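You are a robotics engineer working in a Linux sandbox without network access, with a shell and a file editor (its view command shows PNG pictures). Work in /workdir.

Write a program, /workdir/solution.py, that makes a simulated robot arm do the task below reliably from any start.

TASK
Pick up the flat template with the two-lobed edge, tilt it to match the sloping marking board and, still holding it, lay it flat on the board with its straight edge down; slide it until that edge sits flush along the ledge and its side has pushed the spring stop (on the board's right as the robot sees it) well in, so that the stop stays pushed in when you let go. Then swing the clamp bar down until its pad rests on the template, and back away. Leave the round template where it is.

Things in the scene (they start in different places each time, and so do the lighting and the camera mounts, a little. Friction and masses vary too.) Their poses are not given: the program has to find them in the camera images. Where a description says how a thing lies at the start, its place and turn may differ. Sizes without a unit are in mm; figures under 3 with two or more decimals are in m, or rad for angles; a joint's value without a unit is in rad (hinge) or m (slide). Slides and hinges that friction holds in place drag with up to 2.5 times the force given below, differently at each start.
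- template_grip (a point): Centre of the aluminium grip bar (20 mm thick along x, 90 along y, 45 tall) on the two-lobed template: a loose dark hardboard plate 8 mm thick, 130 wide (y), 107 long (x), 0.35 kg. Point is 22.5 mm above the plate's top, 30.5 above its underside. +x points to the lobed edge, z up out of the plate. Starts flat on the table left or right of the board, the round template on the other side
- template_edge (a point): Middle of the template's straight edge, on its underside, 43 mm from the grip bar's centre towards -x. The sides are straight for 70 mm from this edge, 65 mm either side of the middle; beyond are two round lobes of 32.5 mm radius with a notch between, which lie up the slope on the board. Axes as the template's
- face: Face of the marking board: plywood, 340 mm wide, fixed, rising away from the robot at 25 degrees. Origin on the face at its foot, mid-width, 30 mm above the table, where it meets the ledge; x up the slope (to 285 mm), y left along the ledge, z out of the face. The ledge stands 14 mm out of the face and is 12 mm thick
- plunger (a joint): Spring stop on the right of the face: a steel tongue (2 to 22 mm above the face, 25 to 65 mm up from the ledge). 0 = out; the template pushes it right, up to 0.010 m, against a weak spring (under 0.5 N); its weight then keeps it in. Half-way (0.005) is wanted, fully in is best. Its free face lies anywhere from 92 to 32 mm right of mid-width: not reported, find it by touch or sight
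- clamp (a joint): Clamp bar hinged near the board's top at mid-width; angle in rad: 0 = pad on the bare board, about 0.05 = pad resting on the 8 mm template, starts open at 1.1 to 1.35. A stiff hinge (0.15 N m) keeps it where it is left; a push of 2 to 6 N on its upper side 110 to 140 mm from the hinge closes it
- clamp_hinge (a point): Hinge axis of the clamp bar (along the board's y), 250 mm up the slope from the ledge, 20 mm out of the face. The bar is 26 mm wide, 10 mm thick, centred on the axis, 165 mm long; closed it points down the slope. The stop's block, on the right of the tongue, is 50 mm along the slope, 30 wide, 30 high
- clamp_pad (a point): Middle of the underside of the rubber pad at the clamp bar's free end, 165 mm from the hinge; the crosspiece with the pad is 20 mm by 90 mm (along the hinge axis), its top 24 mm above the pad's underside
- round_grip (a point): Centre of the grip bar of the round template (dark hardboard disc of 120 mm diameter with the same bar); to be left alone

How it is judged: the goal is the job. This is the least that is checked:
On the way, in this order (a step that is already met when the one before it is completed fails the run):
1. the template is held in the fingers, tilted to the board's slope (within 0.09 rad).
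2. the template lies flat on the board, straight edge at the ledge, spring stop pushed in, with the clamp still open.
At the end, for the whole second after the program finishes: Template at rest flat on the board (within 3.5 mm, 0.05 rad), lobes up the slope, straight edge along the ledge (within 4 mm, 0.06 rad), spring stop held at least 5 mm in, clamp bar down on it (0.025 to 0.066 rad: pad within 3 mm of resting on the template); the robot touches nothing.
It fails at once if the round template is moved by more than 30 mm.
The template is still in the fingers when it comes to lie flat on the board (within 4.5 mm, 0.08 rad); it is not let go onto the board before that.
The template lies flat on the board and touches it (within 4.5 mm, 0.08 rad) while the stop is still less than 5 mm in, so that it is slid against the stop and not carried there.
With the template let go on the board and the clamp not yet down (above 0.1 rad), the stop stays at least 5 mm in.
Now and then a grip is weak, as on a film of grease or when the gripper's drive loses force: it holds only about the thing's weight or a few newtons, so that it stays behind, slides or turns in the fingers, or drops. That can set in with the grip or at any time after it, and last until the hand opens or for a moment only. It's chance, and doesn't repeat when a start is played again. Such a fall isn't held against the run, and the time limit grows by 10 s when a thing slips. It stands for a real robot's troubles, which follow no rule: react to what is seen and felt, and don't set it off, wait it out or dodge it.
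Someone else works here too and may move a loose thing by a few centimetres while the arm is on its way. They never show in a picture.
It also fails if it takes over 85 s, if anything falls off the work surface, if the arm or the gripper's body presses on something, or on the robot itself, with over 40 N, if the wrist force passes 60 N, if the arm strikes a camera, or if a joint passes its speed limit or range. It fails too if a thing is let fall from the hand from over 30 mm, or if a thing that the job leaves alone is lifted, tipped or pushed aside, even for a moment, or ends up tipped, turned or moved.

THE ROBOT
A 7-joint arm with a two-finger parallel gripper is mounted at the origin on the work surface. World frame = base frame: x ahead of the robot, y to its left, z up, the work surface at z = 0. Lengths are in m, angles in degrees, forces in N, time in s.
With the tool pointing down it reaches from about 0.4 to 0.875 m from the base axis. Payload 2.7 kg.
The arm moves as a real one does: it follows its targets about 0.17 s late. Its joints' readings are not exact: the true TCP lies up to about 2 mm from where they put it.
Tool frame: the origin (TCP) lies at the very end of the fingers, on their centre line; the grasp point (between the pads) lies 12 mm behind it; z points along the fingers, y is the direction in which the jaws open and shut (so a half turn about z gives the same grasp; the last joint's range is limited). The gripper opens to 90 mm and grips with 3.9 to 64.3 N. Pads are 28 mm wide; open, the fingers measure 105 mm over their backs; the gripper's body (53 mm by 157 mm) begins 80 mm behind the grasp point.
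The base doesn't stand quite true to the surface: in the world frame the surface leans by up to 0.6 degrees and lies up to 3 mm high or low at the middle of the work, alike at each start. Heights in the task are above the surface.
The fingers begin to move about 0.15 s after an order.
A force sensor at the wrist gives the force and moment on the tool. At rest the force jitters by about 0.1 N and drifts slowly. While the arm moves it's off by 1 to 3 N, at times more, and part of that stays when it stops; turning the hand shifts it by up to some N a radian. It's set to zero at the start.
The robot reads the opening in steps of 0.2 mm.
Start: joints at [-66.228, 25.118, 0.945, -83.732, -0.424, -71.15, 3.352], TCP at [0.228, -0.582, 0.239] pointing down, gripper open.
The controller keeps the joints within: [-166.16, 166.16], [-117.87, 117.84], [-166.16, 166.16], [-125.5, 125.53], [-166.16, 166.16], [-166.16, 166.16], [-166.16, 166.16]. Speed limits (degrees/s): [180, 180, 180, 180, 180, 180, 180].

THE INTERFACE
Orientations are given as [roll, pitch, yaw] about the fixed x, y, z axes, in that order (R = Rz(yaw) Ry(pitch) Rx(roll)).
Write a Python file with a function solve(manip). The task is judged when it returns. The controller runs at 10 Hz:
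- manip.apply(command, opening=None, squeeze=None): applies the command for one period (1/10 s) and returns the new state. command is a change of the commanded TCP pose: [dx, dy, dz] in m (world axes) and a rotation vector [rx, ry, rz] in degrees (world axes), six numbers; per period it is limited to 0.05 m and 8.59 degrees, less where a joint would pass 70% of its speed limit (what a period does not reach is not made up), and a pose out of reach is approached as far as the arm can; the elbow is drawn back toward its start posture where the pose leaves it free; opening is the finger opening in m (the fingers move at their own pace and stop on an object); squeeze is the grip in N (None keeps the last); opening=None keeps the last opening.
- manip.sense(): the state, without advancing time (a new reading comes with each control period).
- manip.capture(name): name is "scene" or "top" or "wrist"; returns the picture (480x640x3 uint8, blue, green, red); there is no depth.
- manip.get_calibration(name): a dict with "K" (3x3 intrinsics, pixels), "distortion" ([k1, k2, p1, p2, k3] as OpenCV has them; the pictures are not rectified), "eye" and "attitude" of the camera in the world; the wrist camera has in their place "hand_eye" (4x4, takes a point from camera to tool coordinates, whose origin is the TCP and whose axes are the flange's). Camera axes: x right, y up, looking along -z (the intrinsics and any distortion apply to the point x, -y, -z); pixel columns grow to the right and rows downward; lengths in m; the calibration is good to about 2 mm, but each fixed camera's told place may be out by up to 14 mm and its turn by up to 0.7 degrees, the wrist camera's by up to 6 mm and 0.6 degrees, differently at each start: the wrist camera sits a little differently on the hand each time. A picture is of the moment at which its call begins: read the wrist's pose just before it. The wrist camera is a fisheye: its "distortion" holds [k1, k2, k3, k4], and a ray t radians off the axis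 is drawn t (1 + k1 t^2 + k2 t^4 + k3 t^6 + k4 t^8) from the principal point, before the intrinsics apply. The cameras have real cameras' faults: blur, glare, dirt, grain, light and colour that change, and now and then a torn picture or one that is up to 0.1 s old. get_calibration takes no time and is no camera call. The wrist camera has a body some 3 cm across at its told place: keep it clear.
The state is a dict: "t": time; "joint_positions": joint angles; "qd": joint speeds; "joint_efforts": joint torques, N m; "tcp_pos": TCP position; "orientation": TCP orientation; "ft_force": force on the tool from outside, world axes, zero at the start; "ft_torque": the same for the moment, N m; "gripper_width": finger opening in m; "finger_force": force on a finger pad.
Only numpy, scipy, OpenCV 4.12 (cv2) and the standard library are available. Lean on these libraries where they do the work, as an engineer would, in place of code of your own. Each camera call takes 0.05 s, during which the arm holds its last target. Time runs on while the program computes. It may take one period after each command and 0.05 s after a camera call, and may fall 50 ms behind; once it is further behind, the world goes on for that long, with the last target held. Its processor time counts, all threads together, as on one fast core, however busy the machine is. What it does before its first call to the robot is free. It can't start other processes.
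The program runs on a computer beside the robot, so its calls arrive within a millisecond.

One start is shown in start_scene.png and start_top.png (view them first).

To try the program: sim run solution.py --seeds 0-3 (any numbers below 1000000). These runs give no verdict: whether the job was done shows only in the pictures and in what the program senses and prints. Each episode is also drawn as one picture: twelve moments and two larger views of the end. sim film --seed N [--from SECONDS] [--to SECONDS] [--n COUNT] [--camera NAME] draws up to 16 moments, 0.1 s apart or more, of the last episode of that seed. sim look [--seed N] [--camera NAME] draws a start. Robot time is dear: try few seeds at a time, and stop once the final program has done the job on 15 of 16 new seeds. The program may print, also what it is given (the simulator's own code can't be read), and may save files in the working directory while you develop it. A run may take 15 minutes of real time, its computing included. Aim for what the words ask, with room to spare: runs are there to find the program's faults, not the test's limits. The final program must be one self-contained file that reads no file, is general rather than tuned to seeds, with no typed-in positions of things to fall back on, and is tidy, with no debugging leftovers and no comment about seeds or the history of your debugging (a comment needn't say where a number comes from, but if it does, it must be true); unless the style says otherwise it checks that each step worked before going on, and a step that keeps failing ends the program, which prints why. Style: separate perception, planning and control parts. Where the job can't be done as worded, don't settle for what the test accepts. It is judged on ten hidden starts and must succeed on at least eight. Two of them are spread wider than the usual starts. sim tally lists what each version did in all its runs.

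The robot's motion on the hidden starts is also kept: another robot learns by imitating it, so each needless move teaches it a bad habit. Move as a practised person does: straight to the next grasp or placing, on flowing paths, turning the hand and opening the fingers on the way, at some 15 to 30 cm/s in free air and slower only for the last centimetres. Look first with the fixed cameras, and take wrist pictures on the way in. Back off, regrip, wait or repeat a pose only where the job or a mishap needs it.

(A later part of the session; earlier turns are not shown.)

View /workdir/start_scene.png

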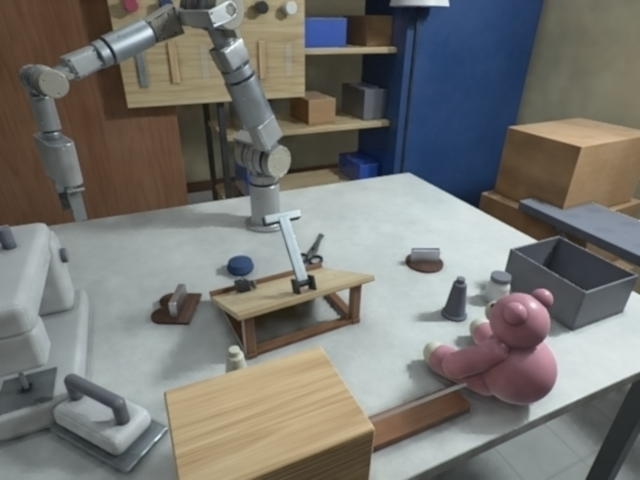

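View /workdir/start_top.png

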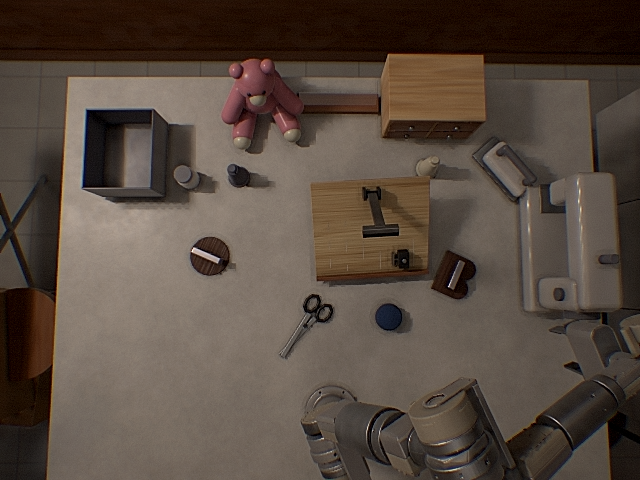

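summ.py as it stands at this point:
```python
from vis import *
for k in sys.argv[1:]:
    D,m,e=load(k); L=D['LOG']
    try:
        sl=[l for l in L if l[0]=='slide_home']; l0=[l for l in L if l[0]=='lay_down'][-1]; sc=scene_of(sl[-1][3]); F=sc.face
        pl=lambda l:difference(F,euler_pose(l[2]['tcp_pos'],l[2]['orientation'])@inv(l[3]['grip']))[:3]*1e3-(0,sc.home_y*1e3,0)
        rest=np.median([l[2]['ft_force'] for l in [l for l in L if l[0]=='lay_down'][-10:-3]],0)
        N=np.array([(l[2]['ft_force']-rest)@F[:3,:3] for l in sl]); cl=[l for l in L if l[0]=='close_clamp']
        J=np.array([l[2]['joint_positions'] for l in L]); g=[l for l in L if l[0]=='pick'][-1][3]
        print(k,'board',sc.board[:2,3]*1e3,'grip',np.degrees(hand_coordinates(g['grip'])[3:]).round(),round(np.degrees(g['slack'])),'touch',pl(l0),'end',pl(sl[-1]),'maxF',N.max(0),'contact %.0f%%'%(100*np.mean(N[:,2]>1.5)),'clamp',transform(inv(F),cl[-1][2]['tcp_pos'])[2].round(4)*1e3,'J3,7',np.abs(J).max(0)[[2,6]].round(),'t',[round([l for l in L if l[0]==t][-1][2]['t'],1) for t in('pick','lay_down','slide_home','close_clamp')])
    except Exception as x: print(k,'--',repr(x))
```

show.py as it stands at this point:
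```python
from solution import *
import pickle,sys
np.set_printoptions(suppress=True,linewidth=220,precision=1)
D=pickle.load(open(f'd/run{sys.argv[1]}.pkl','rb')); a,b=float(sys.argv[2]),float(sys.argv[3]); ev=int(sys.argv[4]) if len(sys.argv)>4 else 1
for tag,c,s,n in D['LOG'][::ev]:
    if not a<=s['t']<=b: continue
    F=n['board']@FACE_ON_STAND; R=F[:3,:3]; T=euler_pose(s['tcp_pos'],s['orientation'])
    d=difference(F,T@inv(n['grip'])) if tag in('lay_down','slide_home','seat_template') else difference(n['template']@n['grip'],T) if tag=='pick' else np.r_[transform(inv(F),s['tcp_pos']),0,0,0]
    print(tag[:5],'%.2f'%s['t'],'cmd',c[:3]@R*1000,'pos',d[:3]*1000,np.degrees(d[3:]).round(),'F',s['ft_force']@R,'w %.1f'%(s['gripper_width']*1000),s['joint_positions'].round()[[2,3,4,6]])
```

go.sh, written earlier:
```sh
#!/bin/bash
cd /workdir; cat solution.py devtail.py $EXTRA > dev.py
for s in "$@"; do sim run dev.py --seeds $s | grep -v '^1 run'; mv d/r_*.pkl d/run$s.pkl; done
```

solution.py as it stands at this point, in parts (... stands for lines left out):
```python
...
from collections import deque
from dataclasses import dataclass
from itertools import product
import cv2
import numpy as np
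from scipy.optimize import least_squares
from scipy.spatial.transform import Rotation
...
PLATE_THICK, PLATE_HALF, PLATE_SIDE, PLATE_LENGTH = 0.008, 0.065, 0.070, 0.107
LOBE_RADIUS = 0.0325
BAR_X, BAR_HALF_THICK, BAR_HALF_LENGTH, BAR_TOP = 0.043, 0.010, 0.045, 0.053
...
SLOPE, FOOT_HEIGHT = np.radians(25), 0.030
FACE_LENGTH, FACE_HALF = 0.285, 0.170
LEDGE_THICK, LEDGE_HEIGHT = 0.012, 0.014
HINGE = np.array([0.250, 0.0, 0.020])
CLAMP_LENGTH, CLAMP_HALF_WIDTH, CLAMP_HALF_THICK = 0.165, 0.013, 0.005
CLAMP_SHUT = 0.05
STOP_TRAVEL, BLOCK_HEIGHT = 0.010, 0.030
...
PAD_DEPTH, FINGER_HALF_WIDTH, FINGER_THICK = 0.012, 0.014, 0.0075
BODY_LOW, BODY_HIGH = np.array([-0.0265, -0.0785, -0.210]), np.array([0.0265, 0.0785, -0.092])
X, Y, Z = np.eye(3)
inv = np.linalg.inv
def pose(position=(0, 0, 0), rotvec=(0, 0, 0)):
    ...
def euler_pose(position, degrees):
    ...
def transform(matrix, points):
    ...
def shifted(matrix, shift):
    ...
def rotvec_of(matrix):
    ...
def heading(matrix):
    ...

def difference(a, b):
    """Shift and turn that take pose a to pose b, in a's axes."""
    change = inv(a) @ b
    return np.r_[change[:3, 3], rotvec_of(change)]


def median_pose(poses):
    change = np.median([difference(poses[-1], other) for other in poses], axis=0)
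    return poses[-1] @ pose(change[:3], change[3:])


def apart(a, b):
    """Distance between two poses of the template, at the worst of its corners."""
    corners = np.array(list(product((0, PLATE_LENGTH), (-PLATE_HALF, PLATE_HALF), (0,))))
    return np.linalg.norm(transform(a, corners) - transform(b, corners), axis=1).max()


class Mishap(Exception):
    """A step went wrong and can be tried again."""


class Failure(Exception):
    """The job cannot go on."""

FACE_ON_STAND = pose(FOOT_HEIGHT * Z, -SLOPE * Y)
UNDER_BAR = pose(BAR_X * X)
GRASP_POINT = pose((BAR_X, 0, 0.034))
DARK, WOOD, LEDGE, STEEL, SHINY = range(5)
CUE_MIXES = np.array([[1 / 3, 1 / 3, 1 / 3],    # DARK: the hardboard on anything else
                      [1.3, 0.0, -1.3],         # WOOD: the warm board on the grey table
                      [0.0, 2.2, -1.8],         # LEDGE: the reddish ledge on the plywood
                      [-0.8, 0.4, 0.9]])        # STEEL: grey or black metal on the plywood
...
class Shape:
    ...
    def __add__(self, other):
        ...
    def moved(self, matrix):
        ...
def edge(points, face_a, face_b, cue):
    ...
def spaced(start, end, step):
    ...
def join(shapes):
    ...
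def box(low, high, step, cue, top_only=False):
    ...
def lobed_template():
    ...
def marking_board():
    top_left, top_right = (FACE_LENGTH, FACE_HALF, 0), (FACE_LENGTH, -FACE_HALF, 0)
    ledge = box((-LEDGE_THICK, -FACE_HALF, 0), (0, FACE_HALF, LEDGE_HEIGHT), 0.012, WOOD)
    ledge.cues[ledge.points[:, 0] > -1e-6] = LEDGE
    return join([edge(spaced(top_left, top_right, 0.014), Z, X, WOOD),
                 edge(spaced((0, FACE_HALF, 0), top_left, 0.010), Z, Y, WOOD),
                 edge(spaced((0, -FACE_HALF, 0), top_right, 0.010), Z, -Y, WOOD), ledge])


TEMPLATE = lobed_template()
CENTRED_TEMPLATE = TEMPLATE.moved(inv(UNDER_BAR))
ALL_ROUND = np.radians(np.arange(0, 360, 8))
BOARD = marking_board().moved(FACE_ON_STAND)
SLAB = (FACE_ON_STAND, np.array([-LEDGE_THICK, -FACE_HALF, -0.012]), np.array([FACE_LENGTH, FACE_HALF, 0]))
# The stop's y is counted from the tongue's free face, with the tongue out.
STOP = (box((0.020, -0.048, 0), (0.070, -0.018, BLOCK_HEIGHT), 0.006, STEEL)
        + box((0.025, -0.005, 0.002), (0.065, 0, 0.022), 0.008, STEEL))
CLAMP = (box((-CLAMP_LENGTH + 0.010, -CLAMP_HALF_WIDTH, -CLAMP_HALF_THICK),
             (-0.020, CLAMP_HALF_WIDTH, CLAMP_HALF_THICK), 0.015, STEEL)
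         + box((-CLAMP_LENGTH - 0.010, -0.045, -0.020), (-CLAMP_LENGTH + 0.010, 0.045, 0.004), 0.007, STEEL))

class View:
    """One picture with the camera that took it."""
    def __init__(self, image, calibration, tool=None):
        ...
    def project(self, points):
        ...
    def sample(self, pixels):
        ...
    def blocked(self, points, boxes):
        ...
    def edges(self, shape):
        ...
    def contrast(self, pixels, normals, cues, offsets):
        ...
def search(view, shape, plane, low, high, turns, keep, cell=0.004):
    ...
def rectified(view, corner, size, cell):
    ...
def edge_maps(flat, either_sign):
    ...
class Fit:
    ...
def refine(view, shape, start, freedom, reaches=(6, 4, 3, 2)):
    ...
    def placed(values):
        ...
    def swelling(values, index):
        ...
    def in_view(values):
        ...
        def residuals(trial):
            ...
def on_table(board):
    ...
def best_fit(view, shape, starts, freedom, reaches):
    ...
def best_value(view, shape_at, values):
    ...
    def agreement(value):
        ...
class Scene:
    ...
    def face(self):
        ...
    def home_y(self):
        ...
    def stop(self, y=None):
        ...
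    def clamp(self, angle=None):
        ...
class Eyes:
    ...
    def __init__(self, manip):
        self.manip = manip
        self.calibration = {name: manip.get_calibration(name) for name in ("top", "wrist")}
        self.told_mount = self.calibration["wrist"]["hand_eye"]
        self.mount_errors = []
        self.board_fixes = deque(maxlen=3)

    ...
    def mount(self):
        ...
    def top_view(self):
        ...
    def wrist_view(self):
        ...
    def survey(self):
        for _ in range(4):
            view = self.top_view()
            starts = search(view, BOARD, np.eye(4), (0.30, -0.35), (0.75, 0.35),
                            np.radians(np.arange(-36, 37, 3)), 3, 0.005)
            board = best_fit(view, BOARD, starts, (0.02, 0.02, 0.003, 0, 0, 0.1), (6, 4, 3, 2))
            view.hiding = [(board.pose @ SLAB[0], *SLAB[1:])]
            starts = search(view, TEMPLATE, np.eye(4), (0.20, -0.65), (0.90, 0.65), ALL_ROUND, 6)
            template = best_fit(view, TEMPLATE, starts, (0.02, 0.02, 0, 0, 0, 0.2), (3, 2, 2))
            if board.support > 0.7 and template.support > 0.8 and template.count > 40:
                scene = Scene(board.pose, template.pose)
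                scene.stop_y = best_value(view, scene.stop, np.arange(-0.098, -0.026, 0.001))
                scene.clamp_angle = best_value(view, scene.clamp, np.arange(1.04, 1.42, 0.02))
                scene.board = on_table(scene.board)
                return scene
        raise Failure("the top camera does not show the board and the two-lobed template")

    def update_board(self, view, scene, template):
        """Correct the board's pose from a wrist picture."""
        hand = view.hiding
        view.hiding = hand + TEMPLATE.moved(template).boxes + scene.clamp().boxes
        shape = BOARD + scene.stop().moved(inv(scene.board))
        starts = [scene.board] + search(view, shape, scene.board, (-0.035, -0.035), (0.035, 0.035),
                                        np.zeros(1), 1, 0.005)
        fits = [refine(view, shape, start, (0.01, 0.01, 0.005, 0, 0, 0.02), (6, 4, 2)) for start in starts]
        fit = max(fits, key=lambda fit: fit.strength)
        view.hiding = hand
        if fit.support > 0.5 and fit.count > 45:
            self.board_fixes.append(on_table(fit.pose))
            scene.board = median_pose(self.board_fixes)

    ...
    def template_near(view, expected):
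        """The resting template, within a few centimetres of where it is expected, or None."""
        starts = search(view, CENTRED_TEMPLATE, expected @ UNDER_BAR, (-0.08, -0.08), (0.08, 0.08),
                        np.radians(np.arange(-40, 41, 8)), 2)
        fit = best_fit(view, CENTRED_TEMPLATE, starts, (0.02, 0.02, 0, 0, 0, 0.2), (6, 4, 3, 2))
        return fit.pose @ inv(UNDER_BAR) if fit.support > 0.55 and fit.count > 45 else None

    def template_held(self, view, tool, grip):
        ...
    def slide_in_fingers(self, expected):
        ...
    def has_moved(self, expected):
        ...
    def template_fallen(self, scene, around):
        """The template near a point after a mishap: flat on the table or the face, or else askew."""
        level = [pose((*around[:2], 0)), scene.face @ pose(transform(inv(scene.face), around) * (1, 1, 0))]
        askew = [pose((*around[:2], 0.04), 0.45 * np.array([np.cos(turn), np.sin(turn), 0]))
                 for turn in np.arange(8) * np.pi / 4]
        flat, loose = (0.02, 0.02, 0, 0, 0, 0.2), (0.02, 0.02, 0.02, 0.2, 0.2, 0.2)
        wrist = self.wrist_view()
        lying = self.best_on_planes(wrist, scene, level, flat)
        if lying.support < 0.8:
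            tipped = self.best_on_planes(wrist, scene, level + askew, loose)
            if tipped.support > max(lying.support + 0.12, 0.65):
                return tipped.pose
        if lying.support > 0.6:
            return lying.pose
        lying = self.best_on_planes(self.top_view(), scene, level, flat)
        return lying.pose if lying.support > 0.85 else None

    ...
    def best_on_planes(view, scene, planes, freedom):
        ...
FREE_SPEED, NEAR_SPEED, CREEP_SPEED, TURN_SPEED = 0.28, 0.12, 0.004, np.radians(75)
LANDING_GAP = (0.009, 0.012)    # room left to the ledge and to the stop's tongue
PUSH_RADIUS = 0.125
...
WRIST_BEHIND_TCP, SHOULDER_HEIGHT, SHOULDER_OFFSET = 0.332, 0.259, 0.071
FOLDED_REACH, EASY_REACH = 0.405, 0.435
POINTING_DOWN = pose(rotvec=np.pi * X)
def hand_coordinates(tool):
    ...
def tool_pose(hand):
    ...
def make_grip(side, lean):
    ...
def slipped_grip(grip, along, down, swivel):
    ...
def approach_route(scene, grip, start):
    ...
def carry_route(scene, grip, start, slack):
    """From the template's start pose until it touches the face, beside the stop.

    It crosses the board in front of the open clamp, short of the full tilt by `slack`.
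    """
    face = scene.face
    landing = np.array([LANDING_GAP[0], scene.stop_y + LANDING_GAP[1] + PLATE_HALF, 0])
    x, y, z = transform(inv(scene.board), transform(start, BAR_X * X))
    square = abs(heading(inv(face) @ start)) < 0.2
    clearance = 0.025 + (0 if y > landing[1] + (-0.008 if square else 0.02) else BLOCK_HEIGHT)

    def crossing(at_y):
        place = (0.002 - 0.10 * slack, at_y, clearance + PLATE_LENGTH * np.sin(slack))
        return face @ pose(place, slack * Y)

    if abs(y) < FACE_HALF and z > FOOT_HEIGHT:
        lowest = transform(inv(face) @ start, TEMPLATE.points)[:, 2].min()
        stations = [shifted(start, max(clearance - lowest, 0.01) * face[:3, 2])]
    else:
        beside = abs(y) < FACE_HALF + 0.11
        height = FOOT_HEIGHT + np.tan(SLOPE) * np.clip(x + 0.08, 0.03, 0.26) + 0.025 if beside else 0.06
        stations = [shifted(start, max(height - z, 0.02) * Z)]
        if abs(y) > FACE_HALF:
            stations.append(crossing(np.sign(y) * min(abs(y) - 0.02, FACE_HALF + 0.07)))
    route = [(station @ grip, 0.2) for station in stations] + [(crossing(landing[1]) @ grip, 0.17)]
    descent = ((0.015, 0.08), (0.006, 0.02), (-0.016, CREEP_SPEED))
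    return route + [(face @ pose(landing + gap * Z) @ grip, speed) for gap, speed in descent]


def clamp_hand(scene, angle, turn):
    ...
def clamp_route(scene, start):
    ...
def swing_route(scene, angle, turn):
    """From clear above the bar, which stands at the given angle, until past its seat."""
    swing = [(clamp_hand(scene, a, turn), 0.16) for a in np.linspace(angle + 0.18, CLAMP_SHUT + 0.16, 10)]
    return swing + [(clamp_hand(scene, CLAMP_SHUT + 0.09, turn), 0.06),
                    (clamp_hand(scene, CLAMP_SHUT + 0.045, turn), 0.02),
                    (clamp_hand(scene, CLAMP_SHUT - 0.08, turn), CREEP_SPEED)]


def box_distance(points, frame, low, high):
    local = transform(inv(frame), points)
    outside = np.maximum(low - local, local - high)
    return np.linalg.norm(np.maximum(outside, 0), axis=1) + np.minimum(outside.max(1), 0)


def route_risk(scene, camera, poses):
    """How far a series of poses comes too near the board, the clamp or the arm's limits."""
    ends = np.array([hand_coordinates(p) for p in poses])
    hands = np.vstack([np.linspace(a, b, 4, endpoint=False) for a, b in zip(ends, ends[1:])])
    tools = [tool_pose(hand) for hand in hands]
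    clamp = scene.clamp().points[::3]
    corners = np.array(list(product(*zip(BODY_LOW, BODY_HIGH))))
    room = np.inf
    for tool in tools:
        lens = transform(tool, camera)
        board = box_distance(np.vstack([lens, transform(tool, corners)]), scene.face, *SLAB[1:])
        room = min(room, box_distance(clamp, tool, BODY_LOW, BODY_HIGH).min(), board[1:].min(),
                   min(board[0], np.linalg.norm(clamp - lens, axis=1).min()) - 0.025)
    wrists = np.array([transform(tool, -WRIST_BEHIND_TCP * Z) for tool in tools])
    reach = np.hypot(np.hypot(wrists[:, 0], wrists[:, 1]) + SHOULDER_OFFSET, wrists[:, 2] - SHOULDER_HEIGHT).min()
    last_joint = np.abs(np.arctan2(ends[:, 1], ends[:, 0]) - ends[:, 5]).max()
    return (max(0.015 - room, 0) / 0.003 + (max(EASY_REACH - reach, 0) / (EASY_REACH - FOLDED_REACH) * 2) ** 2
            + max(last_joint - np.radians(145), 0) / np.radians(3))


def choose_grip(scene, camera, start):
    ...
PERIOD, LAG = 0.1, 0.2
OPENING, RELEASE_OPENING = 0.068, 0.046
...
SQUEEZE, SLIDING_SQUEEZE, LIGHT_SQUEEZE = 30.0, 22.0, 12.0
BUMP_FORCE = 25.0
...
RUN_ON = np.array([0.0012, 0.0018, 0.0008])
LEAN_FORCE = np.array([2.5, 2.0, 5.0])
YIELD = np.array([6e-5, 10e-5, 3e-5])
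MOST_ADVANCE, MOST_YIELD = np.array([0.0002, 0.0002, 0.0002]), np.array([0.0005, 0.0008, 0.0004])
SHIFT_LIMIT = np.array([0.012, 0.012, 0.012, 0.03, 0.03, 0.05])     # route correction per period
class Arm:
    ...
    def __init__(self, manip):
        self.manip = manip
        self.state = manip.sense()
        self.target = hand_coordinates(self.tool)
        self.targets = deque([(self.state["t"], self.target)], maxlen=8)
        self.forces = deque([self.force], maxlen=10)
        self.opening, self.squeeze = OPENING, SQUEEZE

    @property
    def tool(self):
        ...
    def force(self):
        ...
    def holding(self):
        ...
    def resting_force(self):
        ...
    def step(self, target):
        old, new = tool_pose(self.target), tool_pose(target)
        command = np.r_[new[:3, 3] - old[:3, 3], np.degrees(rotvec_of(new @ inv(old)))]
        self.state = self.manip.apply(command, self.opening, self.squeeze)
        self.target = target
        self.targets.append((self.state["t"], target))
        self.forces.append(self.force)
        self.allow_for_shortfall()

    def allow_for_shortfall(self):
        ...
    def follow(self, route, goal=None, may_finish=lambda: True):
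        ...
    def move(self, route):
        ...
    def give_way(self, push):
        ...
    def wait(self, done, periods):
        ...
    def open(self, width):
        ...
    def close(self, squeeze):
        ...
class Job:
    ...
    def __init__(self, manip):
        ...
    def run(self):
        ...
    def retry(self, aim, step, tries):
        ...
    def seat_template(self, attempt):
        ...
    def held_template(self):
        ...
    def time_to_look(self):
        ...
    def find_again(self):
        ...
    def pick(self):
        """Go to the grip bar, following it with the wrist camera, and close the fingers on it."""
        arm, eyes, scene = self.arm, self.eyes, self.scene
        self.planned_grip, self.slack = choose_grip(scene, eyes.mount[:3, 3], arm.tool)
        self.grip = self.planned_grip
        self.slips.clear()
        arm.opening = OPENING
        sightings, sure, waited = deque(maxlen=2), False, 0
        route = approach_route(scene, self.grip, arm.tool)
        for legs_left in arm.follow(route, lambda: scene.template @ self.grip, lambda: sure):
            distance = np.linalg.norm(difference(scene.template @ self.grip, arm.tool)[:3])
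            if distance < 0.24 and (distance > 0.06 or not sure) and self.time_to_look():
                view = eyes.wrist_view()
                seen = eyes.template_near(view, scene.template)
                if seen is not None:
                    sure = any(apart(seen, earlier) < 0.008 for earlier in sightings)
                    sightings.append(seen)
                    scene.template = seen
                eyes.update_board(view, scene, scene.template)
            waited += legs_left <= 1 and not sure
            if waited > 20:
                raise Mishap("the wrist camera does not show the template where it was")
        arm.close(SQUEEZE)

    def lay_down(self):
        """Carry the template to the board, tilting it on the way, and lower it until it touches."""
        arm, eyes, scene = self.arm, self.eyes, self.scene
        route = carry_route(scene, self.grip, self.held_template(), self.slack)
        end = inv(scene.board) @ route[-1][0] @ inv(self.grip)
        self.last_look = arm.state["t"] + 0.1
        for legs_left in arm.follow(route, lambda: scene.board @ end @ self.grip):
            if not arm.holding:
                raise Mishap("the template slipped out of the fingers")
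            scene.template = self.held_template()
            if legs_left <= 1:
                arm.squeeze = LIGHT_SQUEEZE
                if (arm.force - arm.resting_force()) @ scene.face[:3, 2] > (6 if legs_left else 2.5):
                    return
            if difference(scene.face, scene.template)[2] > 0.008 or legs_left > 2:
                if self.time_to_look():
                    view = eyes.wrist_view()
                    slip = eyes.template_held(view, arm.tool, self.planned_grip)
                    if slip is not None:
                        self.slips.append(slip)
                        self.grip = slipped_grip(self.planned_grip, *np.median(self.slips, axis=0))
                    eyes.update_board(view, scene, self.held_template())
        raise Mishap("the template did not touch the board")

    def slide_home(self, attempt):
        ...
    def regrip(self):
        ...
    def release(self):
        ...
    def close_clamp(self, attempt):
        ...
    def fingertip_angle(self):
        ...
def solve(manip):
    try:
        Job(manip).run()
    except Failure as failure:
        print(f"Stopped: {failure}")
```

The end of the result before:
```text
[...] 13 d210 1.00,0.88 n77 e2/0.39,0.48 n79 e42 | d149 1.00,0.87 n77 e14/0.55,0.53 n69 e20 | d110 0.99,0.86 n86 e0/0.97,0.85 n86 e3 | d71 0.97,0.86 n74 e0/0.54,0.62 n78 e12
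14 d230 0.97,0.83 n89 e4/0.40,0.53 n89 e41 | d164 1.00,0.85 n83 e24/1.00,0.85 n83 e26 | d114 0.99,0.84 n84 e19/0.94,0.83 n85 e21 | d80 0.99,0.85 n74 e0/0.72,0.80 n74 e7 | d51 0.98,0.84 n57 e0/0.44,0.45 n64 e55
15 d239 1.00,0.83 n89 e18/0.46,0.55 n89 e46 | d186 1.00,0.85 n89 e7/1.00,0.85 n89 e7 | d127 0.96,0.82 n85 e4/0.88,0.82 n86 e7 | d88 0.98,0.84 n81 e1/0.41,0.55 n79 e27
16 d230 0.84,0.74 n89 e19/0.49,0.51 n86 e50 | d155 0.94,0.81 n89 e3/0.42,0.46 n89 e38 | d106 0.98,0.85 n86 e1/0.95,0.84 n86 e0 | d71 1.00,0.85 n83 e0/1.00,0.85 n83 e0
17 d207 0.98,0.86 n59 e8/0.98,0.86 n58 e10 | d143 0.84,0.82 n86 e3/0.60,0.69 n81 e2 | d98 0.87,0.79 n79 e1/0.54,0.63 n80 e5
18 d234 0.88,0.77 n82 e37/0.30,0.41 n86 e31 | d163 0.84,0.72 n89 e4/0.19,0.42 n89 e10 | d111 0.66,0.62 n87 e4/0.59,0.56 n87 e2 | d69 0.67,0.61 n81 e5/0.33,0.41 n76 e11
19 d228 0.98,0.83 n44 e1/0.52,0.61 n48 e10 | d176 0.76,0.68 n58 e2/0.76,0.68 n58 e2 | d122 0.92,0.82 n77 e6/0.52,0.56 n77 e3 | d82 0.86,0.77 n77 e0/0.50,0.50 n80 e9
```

```bash
cd /workdir && python3 summ.py 4 5 7 11 13 14 16 17 18 19; for s in 14 16 18; do python3 show.py $s 0 40 | grep -B3 -A0 '^slide' | cut -c1-105; echo; done
```

```text
4 -- IndexError('list index out of range')
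5 board [498.7 125.3] grip [ -0.   0. -90.] 0 touch [13.4 22.8  4.3] end [-6.2 -3.2  4.3] maxF [10.1  9.7  7.2] contact 67% clamp 37.8 J3,7 [ 44. 105.] t [13.7, 18.5, 21.3, 26.8]
7 -- IndexError('list index out of range')
11 board [479.8  36.4] grip [-0. -0. 90.] 0 touch [ 8.8 22.4  4. ] end [-1.9  1.2  3. ] maxF [ 9.8 10.8  7.7] contact 83% clamp 36.7 J3,7 [ 44. 137.] t [5.6, 11.2, 13.6, 18.0]
13 -- IndexError('list index out of range')
14 board [ 465.3 -128.3] grip [ -0.   0. -90.] 0 touch [ 8.  21.1  0.3] end [0.6 1.7 0.7] maxF [15.9 14.  17.2] contact 81% clamp 35.8 J3,7 [30. 74.] t [4.0, 10.2, 14.5, 19.4]
16 board [438.1  -9.1] grip [ 10.   0. -90.] 10 touch [ 9.  21.1  2.4] end [ 0.3 -0.4  2.5] maxF [11.1 12.  21.7] contact 69% clamp 35.1 J3,7 [ 68. 102.] t [6.1, 12.5, 16.7, 22.0]
17 board [488.5  11.3] grip [-0. -0. 90.] 0 touch [ 9.4 22.8  3.2] end [ 0.5 -0.3  4. ] maxF [11.1 13.5 18. ] contact 43% clamp 35.1 J3,7 [ 40. 114.] t [5.7, 11.3, 13.6, 18.0]
18 board [430.9 -46.4] grip [ -0.   0. -90.] 10 touch [ 8.3 23.1  1.3] end [3.1 0.1 0.8] maxF [ 9.8  9.2 24.9] contact 19% clamp 34.2 J3,7 [ 80. 122.] t [6.0, 11.9, 14.5, 19.5]
19 board [499.8  75.6] grip [-0. -0. 90.] 0 touch [35.8 24.9  2.6] end [ -1.6 -12.5   2.9] maxF [11.1 13.2 35.4] contact 81% clamp 35.9 J3,7 [ 26. 109.] t [6.2, 10.8, 15.3, 20.8]
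lay_d 9.96 cmd [-0.   0.  -0.4] pos [ 8.  -0.8  1. ] [-0.  0. -0.] F [-1.7  0.2 -3.3] w 20.0 [ -12. -124.
lay_d 10.06 cmd [-0.   0.  -0.4] pos [ 8.  -0.8  0.6] [-0.  0. -0.] F [-1.5  0.4 -3.3] w 20.0 [ -12. -124
lay_d 10.16 cmd [-0.   0.  -0.4] pos [ 8.  -0.9  0.3] [-0.  0. -0.] F [-2.   0.3 -0.1] w 19.9 [ -12. -124
slide 10.26 cmd [-1.8 -2.5  0.8] pos [ 7.9 -1.   0.1] [-0.  0. -0.] F [-1.8  0.7  0.1] w 19.9 [ -12. -124
slide 10.36 cmd [-1.4 -2.5 -0. ] pos [ 7.9 -2.1  0. ] [-0.  0. -0.] F [-1.5  1.1 -1.7] w 19.9 [ -12. -124
slide 10.46 cmd [-1.2 -2.5 -0.1] pos [ 7.3 -5.1  0.3] [-0. -0. -0.] F [-1.8  0.3 -3.6] w 19.9 [ -12. -124
slide 10.56 cmd [-0.9 -2.5 -0.2] pos [ 6.5 -8.3  0.4] [-0. -0. -0.] F [-1.3  0.4 -3. ] w 19.9 [ -12. -124
slide 10.66 cmd [-0.9 -2.4 -0.1] pos [  5.5 -11.2   0.1] [-0. -0. -0.] F [-0.9  0.5 -2.3] w 19.9 [ -12. -
slide 10.76 cmd [-0.9 -1.9 -0.1] pos [  4.2 -12.9  -0. ] [-0. -0. -0.] F [-1.   1.5 -1.6] w 19.9 [ -11. -
slide 10.86 cmd [-0.9 -1.5 -0.1] pos [  3.2 -14.6  -0.1] [-0. -0. -0.] F [-0.7  1.6 -0.7] w 19.9 [ -11. -
slide 10.96 cmd [-0.9 -1.2 -0.1] pos [  2.4 -16.2  -0.1] [-0. -0. -0.] F [-0.4  1.9  0.1] w 19.9 [ -11. -
slide 11.06 cmd [-0.9 -1.  -0.1] pos [  1.8 -17.6  -0.2] [-0. -0. -0.] F [-0.3  2.1  0.8] w 19.9 [ -11. -
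slide 11.16 cmd [-0.9 -0.9 -0. ] pos [  1.3 -18.8  -0.2] [-0. -0. -0.] F [-0.1  2.1  0.9] w 19.9 [ -11. -
slide 11.26 cmd [-0.9 -0.9 -0. ] pos [  1.1 -19.3  -0.4] [-0. -0. -0.] F [4.1 3.9 1.9] w 19.9 [ -11. -124
slide 11.36 cmd [-0.9 -0.9  0. ] pos [  0.9 -19.6  -0.4] [-0. -0. -0.] F [6.8 4.9 1.1] w 19.9 [ -11. -124
slide 11.46 cmd [ 1.2 -0.9 -0. ] pos [  0.7 -19.8  -0.4] [-0. -0.  0.] F [ 7.4  5.8 -0.8] w 19.9 [ -11. -
slide 11.56 cmd [ 0.4 -0.9 -0.1] pos [  0.6 -20.   -0.5] [-0. -0.  0.] F [11.9  6.5  5.8] w 19.9 [ -11. -
slide 11.66 cmd [ 0.5 -0.9  0.1] pos [  0.4 -20.   -0.5] [-0. -0.  0.] F [14.5  7.3  6.7] w 19.9 [ -11. -
slide 11.76 cmd [ 0.5 -0.9  0.1] pos [  0.4 -19.9  -0.5] [ 0. -0.  0.] F [12.1  7.3  9.1] w 19.9 [ -11. -
slide 11.86 cmd [ 0.5 -0.4  0.2] pos [  0.4 -19.8  -0.5] [ 0. -0.  0.] F [ 9.9  7.5 11.1] w 19.9 [ -11. -
slide 11.96 cmd [ 0.5 -0.4  0.3] pos [  0.4 -19.8  -0.5] [ 0. -0.  0.] F [ 7.4  6.2 13. ] w 19.9 [ -11. -
slide 12.06 cmd [ 0.4 -0.4  0.3] pos [  0.4 -19.7  -0.5] [ 0. -0.  0.] F [ 5.1  4.3 13.9] w 19.9 [ -11. -
slide 12.16 cmd [ 0.2 -0.4  0.4] pos [  0.4 -19.8  -0.5] [ 0. -0.  0.] F [ 4.   3.9 11.9] w 19.9 [ -11. -
slide 12.26 cmd [ 0.2 -0.4  0.3] pos [  0.4 -19.7  -0.4] [ 0. -0.  0.] F [3.3 3.1 9.5] w 19.9 [ -11. -124
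slide 12.36 cmd [ 0.1 -0.4  0.2] pos [  0.5 -19.7  -0.4] [0. 0. 0.] F [4.2 3.9 4.6] w 19.9 [ -11. -124.  
slide 12.46 cmd [ 0.2 -0.9  0.1] pos [  0.5 -19.8  -0.4] [0. 0. 0.] F [4.4 4.4 3.1] w 19.9 [ -11. -124.  
slide 12.56 cmd [ 0.2 -0.9  0. ] pos [  0.5 -19.7  -0.3] [0. 0. 0.] F [4.  5.1 3.9] w 19.9 [ -11. -124.  
slide 12.66 cmd [ 0.2 -0.9  0.1] pos [  0.5 -19.7  -0.3] [0. 0. 0.] F [3.9 6.5 5. ] w 19.9 [ -11. -124.  
slide 12.76 cmd [ 0.2 -0.9  0.1] pos [  0.5 -19.7  -0.2] [ 1.  0. -0.] F [4.1 8.5 6.1] w 19.9 [ -11. -124
slide 12.86 cmd [ 0.2 -0.9  0.1] pos [  0.5 -19.9  -0.2] [ 1.  0. -0.] F [3.9 9.6 7. ] w 20.0 [ -11. -124
slide 12.96 cmd [ 0.2 -0.9  0.2] pos [  0.5 -20.2  -0.1] [ 1.  0. -0.] F [ 3.2 10.   6.9] w 20.0 [ -11. -
slide 13.06 cmd [ 0.1 -0.9  0.2] pos [  0.4 -20.5  -0.1] [ 1.  0. -0.] F [ 2.8 11.2  7.6] w 20.0 [ -11. -
slide 13.21 cmd [ 0.1 -0.9  0.2] pos [  0.2 -20.8   0. ] [ 1.  0. -0.] F [ 2.9 12.6  8.1] w 20.0 [ -11. -
slide 13.31 cmd [ 0.1 -0.9  0.2] pos [  0.2 -21.    0.1] [ 1.  0. -0.] F [ 2.8 13.1  8.3] w 20.0 [ -11. -
slide 13.41 cmd [0.1 1.8 0.2] pos [  0.2 -21.2   0.2] [ 1.  0. -0.] F [ 2.2 13.6  8.5] w 20.0 [ -11. -123
slide 13.51 cmd [0.1 0.8 0.2] pos [  0.2 -21.2   0.2] [1. 0. 0.] F [ 2.5 13.7  8.7] w 20.0 [ -11. -123.  
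slide 13.61 cmd [0.1 0.8 0.2] pos [  0.1 -21.5   0.3] [ 1.  0. -0.] F [ 5.1 14.2  6.9] w 20.0 [ -11. -123
slide 13.71 cmd [0.2 0.8 0.2] pos [  0.1 -21.5   0.4] [ 1.  0. -0.] F [ 6.  11.8  4.3] w 20.0 [ -11. -123
slide 13.81 cmd [0.3 0.8 0.1] pos [  0.1 -21.5   0.5] [ 1.  0. -0.] F [6.7 8.6 1.3] w 20.0 [ -11. -123.  
slide 13.91 cmd [ 0.3  0.6 -0. ] pos [  0.1 -21.4   0.7] [ 1.  0. -0.] F [ 6.3  7.  -0.2] w 20.0 [ -11. -
slide 14.01 cmd [ 0.3  0.5 -0.1] pos [  0.2 -21.2   0.7] [ 1.  0. -0.] F [ 6.2  6.  -1.1] w 20.0 [ -11. -
slide 14.11 cmd [ 0.3  0.4 -0.1] pos [  0.3 -20.9   0.8] [ 1.  0. -0.] F [ 5.7  5.4 -1.8] w 20.0 [ -11. -
slide 14.21 cmd [ 0.3  0.3 -0.1] pos [  0.4 -20.7   0.8] [ 1.  0. -0.] F [ 5.   5.1 -2.1] w 20.0 [ -11. -
slide 14.31 cmd [ 0.2  0.3 -0.1] pos [  0.5 -20.6   0.8] [ 1.  0. -0.] F [ 4.8  4.6 -2.3] w 20.0 [ -12. -
slide 14.41 cmd [ 0.2  0.2 -0.1] pos [  0.5 -20.4   0.8] [ 1.  0. -0.] F [ 4.6  4.3 -2.3] w 20.0 [ -12. -
slide 14.51 cmd [ 0.2  0.2 -0.1] pos [  0.6 -20.3   0.7] [ 1.  0. -0.] F [ 4.1  4.1 -2.5] w 20.0 [ -12. -

lay_d 12.28 cmd [-0.   0.  -0.4] pos [  9.1 -12.6   3. ] [-0. -0.  0.] F [-2.3  0.4 -4. ] w 20.0 [ -36. -
lay_d 12.38 cmd [-0.   0.  -0.4] pos [  9.  -13.5   2.7] [-0. -0. -0.] F [-2.8  0.9 -2.2] w 20.0 [ -36. -
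lay_d 12.47 cmd [-0.   0.  -0.4] pos [  9.  -13.9   2.4] [-0. -0. -0.] F [-3.6  0.1  1.1] w 20.0 [ -36. -
slide 12.57 cmd [-1.8 -2.5  0.8] pos [  8.9 -13.8   2.1] [-0. -0. -0.] F [-5.7 -0.6 17.3] w 20.0 [ -36. -
slide 12.68 cmd [-0.6 -1.   0.4] pos [  8.9 -13.7   1.9] [-0. -0. -0.] F [-1.6 -0.4 14.7] w 20.0 [ -36. -
slide 12.78 cmd [-0.5 -1.   0.4] pos [  8.5 -13.7   1.9] [ 0. -0. -0.] F [1.2 1.8 7.7] w 20.0 [ -36. -125
slide 12.88 cmd [-0.5 -1.   0.2] pos [  7.4 -14.6   2. ] [ 0. -0. -0.] F [-1.4  2.4  3.3] w 20.0 [ -37. -
slide 12.97 cmd [-1.1 -2.5  0.1] pos [  6.4 -16.4   2.1] [ 0.  0. -0.] F [-1.7  1.7 -1.2] w 20.0 [ -37. -
slide 13.07 cmd [-0.9 -2.5 -0.1] pos [  5.3 -19.1   2.3] [-0.  0. -0.] F [-2.8  0.5 -4.5] w 20.0 [ -38. -
slide 13.18 cmd [-0.9 -2.3 -0.2] pos [  4.2 -21.8   2.4] [-0.  0. -0.] F [-2.4 -0.  -4.3] w 20.0 [ -38. -
slide 13.28 cmd [-0.9 -1.8 -0.1] pos [  3.3 -23.5   2.5] [-0.  0.  0.] F [-2.2  0.4 -4.5] w 20.0 [ -39. -
slide 13.38 cmd [-0.9 -1.5 -0.2] pos [  2.5 -25.    2.5] [-0.  0.  0.] F [-2.5  0.8 -4.1] w 19.9 [ -39. -
slide 13.47 cmd [-0.9 -1.2 -0.1] pos [  1.7 -27.    2.4] [-0.  0.  0.] F [-1.9  0.8 -4.3] w 19.9 [ -40. -
slide 13.57 cmd [-0.9 -0.9 -0.1] pos [  0.9 -29.3   2.4] [-0.  0. -0.] F [-1.7  0.  -4.1] w 19.9 [ -40. -
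slide 13.68 cmd [-0.9 -0.9 -0.1] pos [  0.4 -30.5   2.3] [-0. -0. -0.] F [ 1.8  1.5 -4. ] w 19.9 [ -41. -
slide 13.78 cmd [ 1.2 -0.9 -0.1] pos [  0.2 -30.7   2.2] [-0. -0. -0.] F [ 6.8  2.7 -3.3] w 19.9 [ -42. -
slide 13.88 cmd [ 0.4 -0.9 -0.1] pos [  0.2 -30.8   2.1] [ 0. -0. -0.] F [ 8.7  3.3 -2.8] w 19.9 [ -42. -
slide 13.97 cmd [ 0.5 -0.9 -0.1] pos [  0.2 -30.9   2.1] [ 0. -0. -0.] F [ 7.8  3.8 -1.5] w 19.9 [ -42. -
slide 14.07 cmd [ 0.5 -0.9 -0.1] pos [  0.2 -30.9   2. ] [ 0. -0. -0.] F [6.1 3.7 1.1] w 19.9 [ -42. -125
slide 14.18 cmd [ 0.4 -0.9  0. ] pos [  0.2 -30.8   2. ] [ 0. -0.  0.] F [4.6 3.7 3.4] w 19.9 [ -42. -125
slide 14.28 cmd [ 0.3 -0.9  0.1] pos [  0.1 -30.8   2. ] [ 0. -0.  0.] F [3.4 3.9 3.9] w 19.9 [ -42. -125
slide 14.38 cmd [ 0.2 -0.9  0.1] pos [  0.1 -30.8   2.1] [ 0.  0. -0.] F [2.5 4.8 4. ] w 19.9 [ -42. -125
slide 14.47 cmd [ 0.1 -0.9  0.1] pos [  0.2 -31.3   2.1] [ 0.  0. -0.] F [1.6 4.7 4.2] w 19.9 [ -42. -125
slide 14.57 cmd [ 0.1 -0.9  0.1] pos [  0.2 -32.5   2.1] [ 0.  0. -0.] F [0.9 4.5 3.3] w 19.9 [ -42. -125
slide 14.68 cmd [ 0.  -0.9  0.1] pos [  0.1 -34.6   2.2] [0. 0. 0.] F [-0.6  6.5  3.8] w 19.9 [ -42. -125
slide 14.78 cmd [-0.  -0.9  0.1] pos [  0.1 -35.    2.3] [ 0.  0. -0.] F [-0.7  8.9  4.6] w 19.9 [ -42. -
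slide 14.93 cmd [-0.  -0.9  0.1] pos [  0.1 -35.4   2.4] [ 0.  0. -0.] F [-0.3 10.3  5.2] w 19.9 [ -42. -
slide 15.03 cmd [-0.  -0.9  0.1] pos [  0.1 -35.6   2.5] [ 1.  0. -0.] F [-0.3 11.2  5. ] w 19.9 [ -42. -
slide 15.12 cmd [-0.   1.8  0.1] pos [  0.1 -35.8   2.6] [ 1.  0. -0.] F [-0.1 11.3  5.1] w 19.9 [ -42. -
slide 15.22 cmd [-0.   0.8  0.1] pos [  0.1 -35.8   2.6] [ 1.  0. -0.] F [ 0.2 12.2  5.6] w 19.9 [ -42. -
slide 15.32 cmd [0.  0.8 0.1] pos [  0.1 -36.2   2.7] [ 1.  0. -0.] F [ 1.1 11.9  2. ] w 19.9 [ -42. -125
slide 15.43 cmd [0.1 0.8 0. ] pos [  0.2 -36.3   2.9] [ 1.  0. -0.] F [ 2.1  8.9 -1.7] w 19.9 [ -43. -125
slide 15.53 cmd [ 0.1  0.7 -0.1] pos [  0.2 -36.1   3. ] [ 0.  0. -0.] F [ 2.7  7.1 -4.5] w 19.9 [ -43. -
slide 15.62 cmd [ 0.2  0.5 -0.2] pos [  0.2 -35.8   3. ] [ 0.  0. -0.] F [ 3.   5.5 -5.4] w 19.9 [ -43. -
slide 15.72 cmd [ 0.2  0.3 -0.2] pos [  0.2 -35.5   3. ] [ 0.  0. -0.] F [ 3.1  5.4 -4.9] w 19.9 [ -43. -
slide 15.82 cmd [ 0.2  0.3 -0.2] pos [  0.2 -35.5   2.9] [ 0.  0. -0.] F [ 2.6  5.  -4. ] w 19.9 [ -43. -
slide 15.93 cmd [ 0.2  0.3 -0.1] pos [  0.2 -35.4   2.8] [ 0.  0. -0.] F [ 2.9  4.7 -3.1] w 19.9 [ -43. -
slide 16.02 cmd [ 0.2  0.2 -0.1] pos [  0.2 -35.3   2.7] [ 0.  0. -0.] F [ 1.   4.5 -1.6] w 19.9 [ -43. -
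slide 16.12 cmd [ 0.1  0.2 -0.1] pos [  0.3 -35.2   2.6] [ 0.  0. -0.] F [-0.5  5.2  0.2] w 19.9 [ -43. -
slide 16.23 cmd [-0.   0.3 -0. ] pos [  0.3 -35.2   2.5] [ 0.  0. -0.] F [-1.9  4.9  1.7] w 19.9 [ -43. -
slide 16.32 cmd [-0.1  0.3  0. ] pos [  0.3 -35.2   2.4] [ 0.  0. -0.] F [-2.6  5.   2.4] w 19.9 [ -43. -
slide 16.43 cmd [-0.2  0.3  0.1] pos [  0.3 -35.2   2.5] [ 0.  0. -0.] F [-1.4  4.9  0.8] w 19.9 [ -43. -
slide 16.52 cmd [-0.1  0.3  0. ] pos [  0.3 -35.3   2.5] [ 0.  0. -0.] F [-2.1  4.9  0.8] w 19.9 [ -43. -
slide 16.62 cmd [-0.1  0.3  0. ] pos [  0.3 -35.3   2.5] [0. 0. 0.] F [-2.4  4.9  1. ] w 19.9 [ -43. -125
slide 16.73 cmd [-0.1  0.3  0. ] pos [  0.3 -35.4   2.5] [0. 0. 0.] F [-3.1  4.2  1.5] w 19.9 [ -43. -125

lay_d 11.72 cmd [-0.  -0.  -0.4] pos [ 8.  19.7  2.1] [0. 0. 0.] F [-0.1  0.6 -3.7] w 20.0 [ -52. -125.  
lay_d 11.82 cmd [-0.  -0.  -0.4] pos [ 8.3 19.3  1.6] [0. 0. 0.] F [-0.1  0.3 -3.6] w 20.0 [ -51. -125.  
lay_d 11.93 cmd [-0.  -0.  -0.4] pos [ 8.3 19.1  1.3] [0. 0. 0.] F [-2.1  1.1  1.1] w 20.0 [ -51. -125.  
slide 12.03 cmd [-1.8 -2.5  0.8] pos [ 8.5 19.1  0.9] [0. 0. 0.] F [-2.2 -0.8  3.6] w 20.0 [ -51. -125.  
slide 12.12 cmd [-1.4 -2.5  0.1] pos [ 8.5 19.1  0.1] [0. 0. 0.] F [ 5.1  6.9 21.3] w 20.0 [ -52. -125.  
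slide 12.22 cmd [-0.5 -1.   0.4] pos [ 7.  17.6  0.1] [0. 0. 0.] F [ 3.4  6.4 16.9] w 20.0 [ -53. -125.  
slide 12.32 cmd [-0.4 -1.   0.4] pos [ 5.8 15.3  0.2] [0. 0. 0.] F [ 1.5  5.  10.4] w 20.0 [ -54. -125.  
slide 12.43 cmd [-0.4 -1.   0.3] pos [ 5.  13.4  0.2] [-0.  0.  0.] F [0.3 2.7 2.1] w 20.0 [ -55. -125.  
slide 12.53 cmd [-0.9 -2.5  0. ] pos [ 4.3 11.9  0.6] [-0.  0.  0.] F [-0.4  1.  -3.6] w 20.0 [ -56. -125
slide 12.62 cmd [-0.9 -2.4 -0.1] pos [3.6 9.7 1.3] [-0.  0.  0.] F [-0.4  0.8 -3.9] w 20.0 [ -57. -125.  
slide 12.72 cmd [-0.9 -1.9 -0.2] pos [3.2 7.2 1.7] [-0.  0.  0.] F [ 2.5  1.1 -3.9] w 20.0 [ -58. -125.  
slide 12.82 cmd [-0.9 -1.5 -0.2] pos [2.9 5.5 1.8] [-0.  0.  0.] F [ 7.7  2.5 -3.8] w 19.9 [ -60. -125.  
slide 12.93 cmd [ 1.2 -1.2 -0.2] pos [2.8 4.1 1.7] [-0. -0.  0.] F [ 9.7  3.6 -3.7] w 19.9 [ -61. -125.  
slide 13.03 cmd [ 0.4 -1.  -0.2] pos [2.8 2.3 1.5] [-0. -0.  0.] F [ 8.7  2.8 -3.2] w 19.9 [ -62. -125.  
slide 13.12 cmd [ 0.4 -0.9 -0.1] pos [2.8 2.  1.5] [-0.  0.  0.] F [ 7.7  2.5 -2.3] w 19.9 [ -62. -125.  
slide 13.22 cmd [ 0.3 -0.9 -0.1] pos [2.7 2.  1.4] [-0.  0.  0.] F [ 7.   1.9 -2.3] w 19.9 [ -62. -125.  
slide 13.32 cmd [ 0.3 -0.9 -0.1] pos [2.7 1.8 1.4] [0. 0. 0.] F [ 6.1  2.6 -3.2] w 19.9 [ -62. -125.   81
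slide 13.43 cmd [ 0.2 -0.9 -0.1] pos [2.8 0.8 1.4] [0. 0. 0.] F [ 5.5  2.3 -3.8] w 19.9 [ -62. -125.   81
slide 13.53 cmd [ 0.2 -0.9 -0.2] pos [ 2.8 -0.4  1.4] [0. 0. 0.] F [ 5.   2.2 -3.5] w 19.9 [ -62. -125.  
slide 13.62 cmd [ 0.2 -0.9 -0.1] pos [ 2.8 -1.9  1.4] [-0.  0.  0.] F [ 3.6  2.  -3.4] w 19.9 [ -62. -125
slide 13.72 cmd [ 0.1 -0.9 -0.1] pos [ 3.  -3.7  1.5] [-0.  0.  0.] F [ 2.4  4.3 -3. ] w 19.9 [ -62. -125
slide 13.82 cmd [-0.  -0.9 -0.1] pos [ 3.1 -4.6  1.5] [0. 0. 0.] F [ 1.8  7.8 -3.1] w 19.9 [ -62. -125.  
slide 13.93 cmd [-0.   1.8 -0.1] pos [ 3.1 -5.1  1.5] [0. 0. 0.] F [ 1.8  9.7 -2.8] w 19.9 [ -62. -125.  
slide 14.03 cmd [-0.   0.7 -0.1] pos [ 3.1 -5.1  1.5] [0. 0. 0.] F [ 1.7  9.4 -2.8] w 19.9 [ -62. -125.  
slide 14.12 cmd [-0.   0.7 -0.1] pos [ 3.1 -5.1  1.5] [0. 0. 0.] F [ 1.7  9.3 -2.7] w 19.9 [ -62. -125.  
slide 14.22 cmd [-0.   0.7 -0.1] pos [ 3.1 -5.1  1.3] [ 0.  0. -0.] F [ 2.5  9.1 -2.5] w 19.9 [ -62. -125
slide 14.32 cmd [ 0.   0.7 -0.1] pos [ 3.1 -4.8  1.1] [ 0.  0. -0.] F [ 3.5  7.  -2.7] w 19.9 [ -62. -125
slide 14.43 cmd [ 0.1  0.5 -0.1] pos [ 3.  -4.3  1. ] [ 0.  0. -0.] F [ 4.   4.8 -2.8] w 19.9 [ -62. -125
slide 14.53 cmd [ 0.1  0.2 -0.1] pos [ 3.1 -3.9  0.8] [ 0.  0. -0.] F [ 3.8  3.6 -2.9] w 19.9 [ -62. -125
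```

```bash
cd /workdir && python3 - <<'E'
s=open('solution.py').read()
def rep(a,b):
    global s
    assert s.count(a)==1,(s.count(a),a)
    s=s.replace(a,b)
rep('''def median_pose(poses):
    change = np.median([difference(poses[-1], other) for other in poses], axis=0)
    return poses[-1] @ pose(change[:3], change[3:])
''','''def median_pose(poses, weights):
    change = []
    for values in np.transpose([difference(poses[-1], other) for other in poses]):
        order = np.argsort(values)
        ranks = np.cumsum(weights[order]) - weights[order] / 2
        change.append(np.interp(weights.sum() / 2, ranks, values[order]))
    return poses[-1] @ pose(change[:3], change[3:])
''')
rep("        self.board_fixes = deque(maxlen=3)\n","        self.board_fixes = deque(maxlen=20)     # pose, and by how much it may be out\n")
rep('''                scene.board = on_table(scene.board)
                return scene''','''                scene.board = on_table(scene.board)
                self.board_fixes.append((scene.board, 0.012))
                return scene''')
rep('''    def update_board(self, view, scene, template):
        """Correct the board's pose from a wrist picture."""
''','''    def update_board(self, view, scene, template, motion):
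        """Correct the board's pose from a wrist picture.

        The picture may be a period old, so it counts for less the more the hand moved in that period.
        """
''')
rep('''            self.board_fixes.append(on_table(fit.pose))
            scene.board = median_pose(self.board_fixes)
''','''            smear = np.linalg.norm(difference(scene.face, motion @ scene.face)[:3])
            self.board_fixes.append((on_table(fit.pose), np.hypot(0.002, 0.7 * smear)))
            poses, errors = zip(*self.board_fixes)
            recency = 0.75 ** np.arange(len(poses))[::-1]
            scene.board = median_pose(poses, recency / np.square(errors))
''')
rep("if fit.support > 0.55 and fit.count > 45 else None","if fit.support > 0.5 and fit.count >= 40 else None")
rep("eyes.update_board(view, scene, scene.template)","eyes.update_board(view, scene, scene.template, arm.motion)")
rep("eyes.update_board(view, scene, self.held_template())","eyes.update_board(view, scene, self.held_template(), arm.motion)")
rep('''        self.opening, self.squeeze = OPENING, SQUEEZE

''','''        self.motion = np.eye(4)     # of the hand in the last period
        self.opening, self.squeeze = OPENING, SQUEEZE

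''')
rep('''        self.state = self.manip.apply(command, self.opening, self.squeeze)
        self.target = target
''','''        before = self.tool
        self.state = self.manip.apply(command, self.opening, self.squeeze)
        self.target, self.motion = target, self.tool @ inv(before)
''')
rep('''    route = [(station @ grip, 0.2) for station in stations] + [(crossing(landing[1]) @ grip, 0.17)]
    descent = ((0.015, 0.08), (0.006, 0.02), (-0.016, CREEP_SPEED))
    return route + [(face @ pose(landing + gap * Z) @ grip, speed) for gap, speed in descent]
''','''    # Coming from the left it sinks while still short of the stop, in case that is nearer than it seems.
    short = np.clip(y - landing[1], 0, 0.012)
    route = [(station @ grip, 0.2) for station in stations] + [(crossing(landing[1] + short) @ grip, 0.17)]
    descent = (((0, short / 2, 0.015), 0.08), ((0, 0, 0.006), 0.025), ((0, 0, -0.016), CREEP_SPEED))
    return route + [(face @ pose(landing + offset) @ grip, speed) for offset, speed in descent]
''')
rep('''        if lying.support < 0.8:
            tipped = self.best_on_planes(wrist, scene, level + askew, loose)
            if tipped.support > max(lying.support + 0.12, 0.65):
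                return tipped.pose
        if lying.support > 0.6:
''','''        if lying.support < 0.8 and box_distance(around[None], scene.face, *SLAB[1:])[0] < 0.10:
            tipped = self.best_on_planes(wrist, scene, level + askew, loose)
            if tipped.support > max(lying.support + 0.12, 0.65):
                return tipped.pose
        if lying.support > 0.55:
''')
bd=s[s.index("def box_distance"):s.index("def route_risk")]
s=s.replace(bd,'')
rep("class Mishap(Exception):",bd+"class Mishap(Exception):")
rep("    except Failure as failure:\n","    except (Failure, Mishap) as failure:\n")
rep("0.007, STEEL))\n\nclass View","0.007, STEEL))\n\n\nclass View")
open('solution.py','w').write(s)
E
cat > inject.py <<'E'

# fault injection for development: open the jaws a little for a few periods
_apply=Spy.apply
def apply(s,c,o=None,q=None):
    tag=s.tag0=Spy.tag(s); s.n=getattr(s,'n',0); s.fired=getattr(s,'fired',None); j=s.job
    if j is not None and s.fired is None and j.grip is not None and j.arm.opening==0:
        d=difference(j.scene.face,j.held_template()); 
        if COND(tag,d,j): s.fired=0; print('inject at',j.arm.state['t'],d[:3].round(3))
    if s.fired is not None and s.fired<TICKS and o==0:
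        s.fired+=1; o=WIDTH; q=SQ or q
    st=s.m.apply(c,o,q); s.LOG.append((tag,np.array(c),st,s.snap())); return st
Spy.apply=apply
E
cat > inj.sh <<'E'
#!/bin/bash
# seed cond ticks width squeeze
cd /workdir; (cat inject.py; echo "COND=lambda tag,d,j:$2"; echo "TICKS,WIDTH,SQ=$3,$4,$5") > inj_x.py
EXTRA=inj_x.py ./go.sh $1
E
chmod +x inj.sh; ./go.sh 5 19; python3 summ.py 5 19;  ./inj.sh 10 "tag=='lay_down' and abs(d[1])<0.13" 3 0.023 None
```

```text
seed 5: ran (18.86 s, 0.46 s of it while the program computed)
  peaks (forces smoothed over 0.04 s; joint_speed as a share of its limit): {'wrist_N': 22.78, 'joint_speed': 0.49}
seed 5 drawn, picture: /workdir/pics/film_51_5.png
seed 19: ran (21.92 s, 0.28 s of it while the program computed)
  peaks (forces smoothed over 0.04 s; joint_speed as a share of its limit): {'wrist_N': 16.44, 'joint_speed': 0.48}
seed 19 drawn, picture: /workdir/pics/film_52_19.png
5 board [495.2 122. ] grip [ -0.   0. -90.] 0 touch [10.1 22.2  1.9] end [-3.   1.   1.4] maxF [10.9  8.9 24.5] contact 75% clamp 36.5 J3,7 [ 43. 104.] t [3.8, 9.8, 12.2, 16.8]
19 board [498.2  68. ] grip [-0. -0. 90.] 0 touch [ 9.4 20.3  3.8] end [-0.4 -2.6  3.1] maxF [10.9 13.  13.4] contact 79% clamp 35.6 J3,7 [ 27. 109.] t [6.1, 11.6, 14.5, 19.8]
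seed 10: ran (19.32 s, 0.28 s of it while the program computed)
  peaks (forces smoothed over 0.04 s; joint_speed as a share of its limit): {'wrist_N': 24.07, 'joint_speed': 0.5}
  printed:
    inject at 8.225 [0.006 0.107 0.025]
seed 10 drawn, picture: /workdir/pics/film_53_10.png
```

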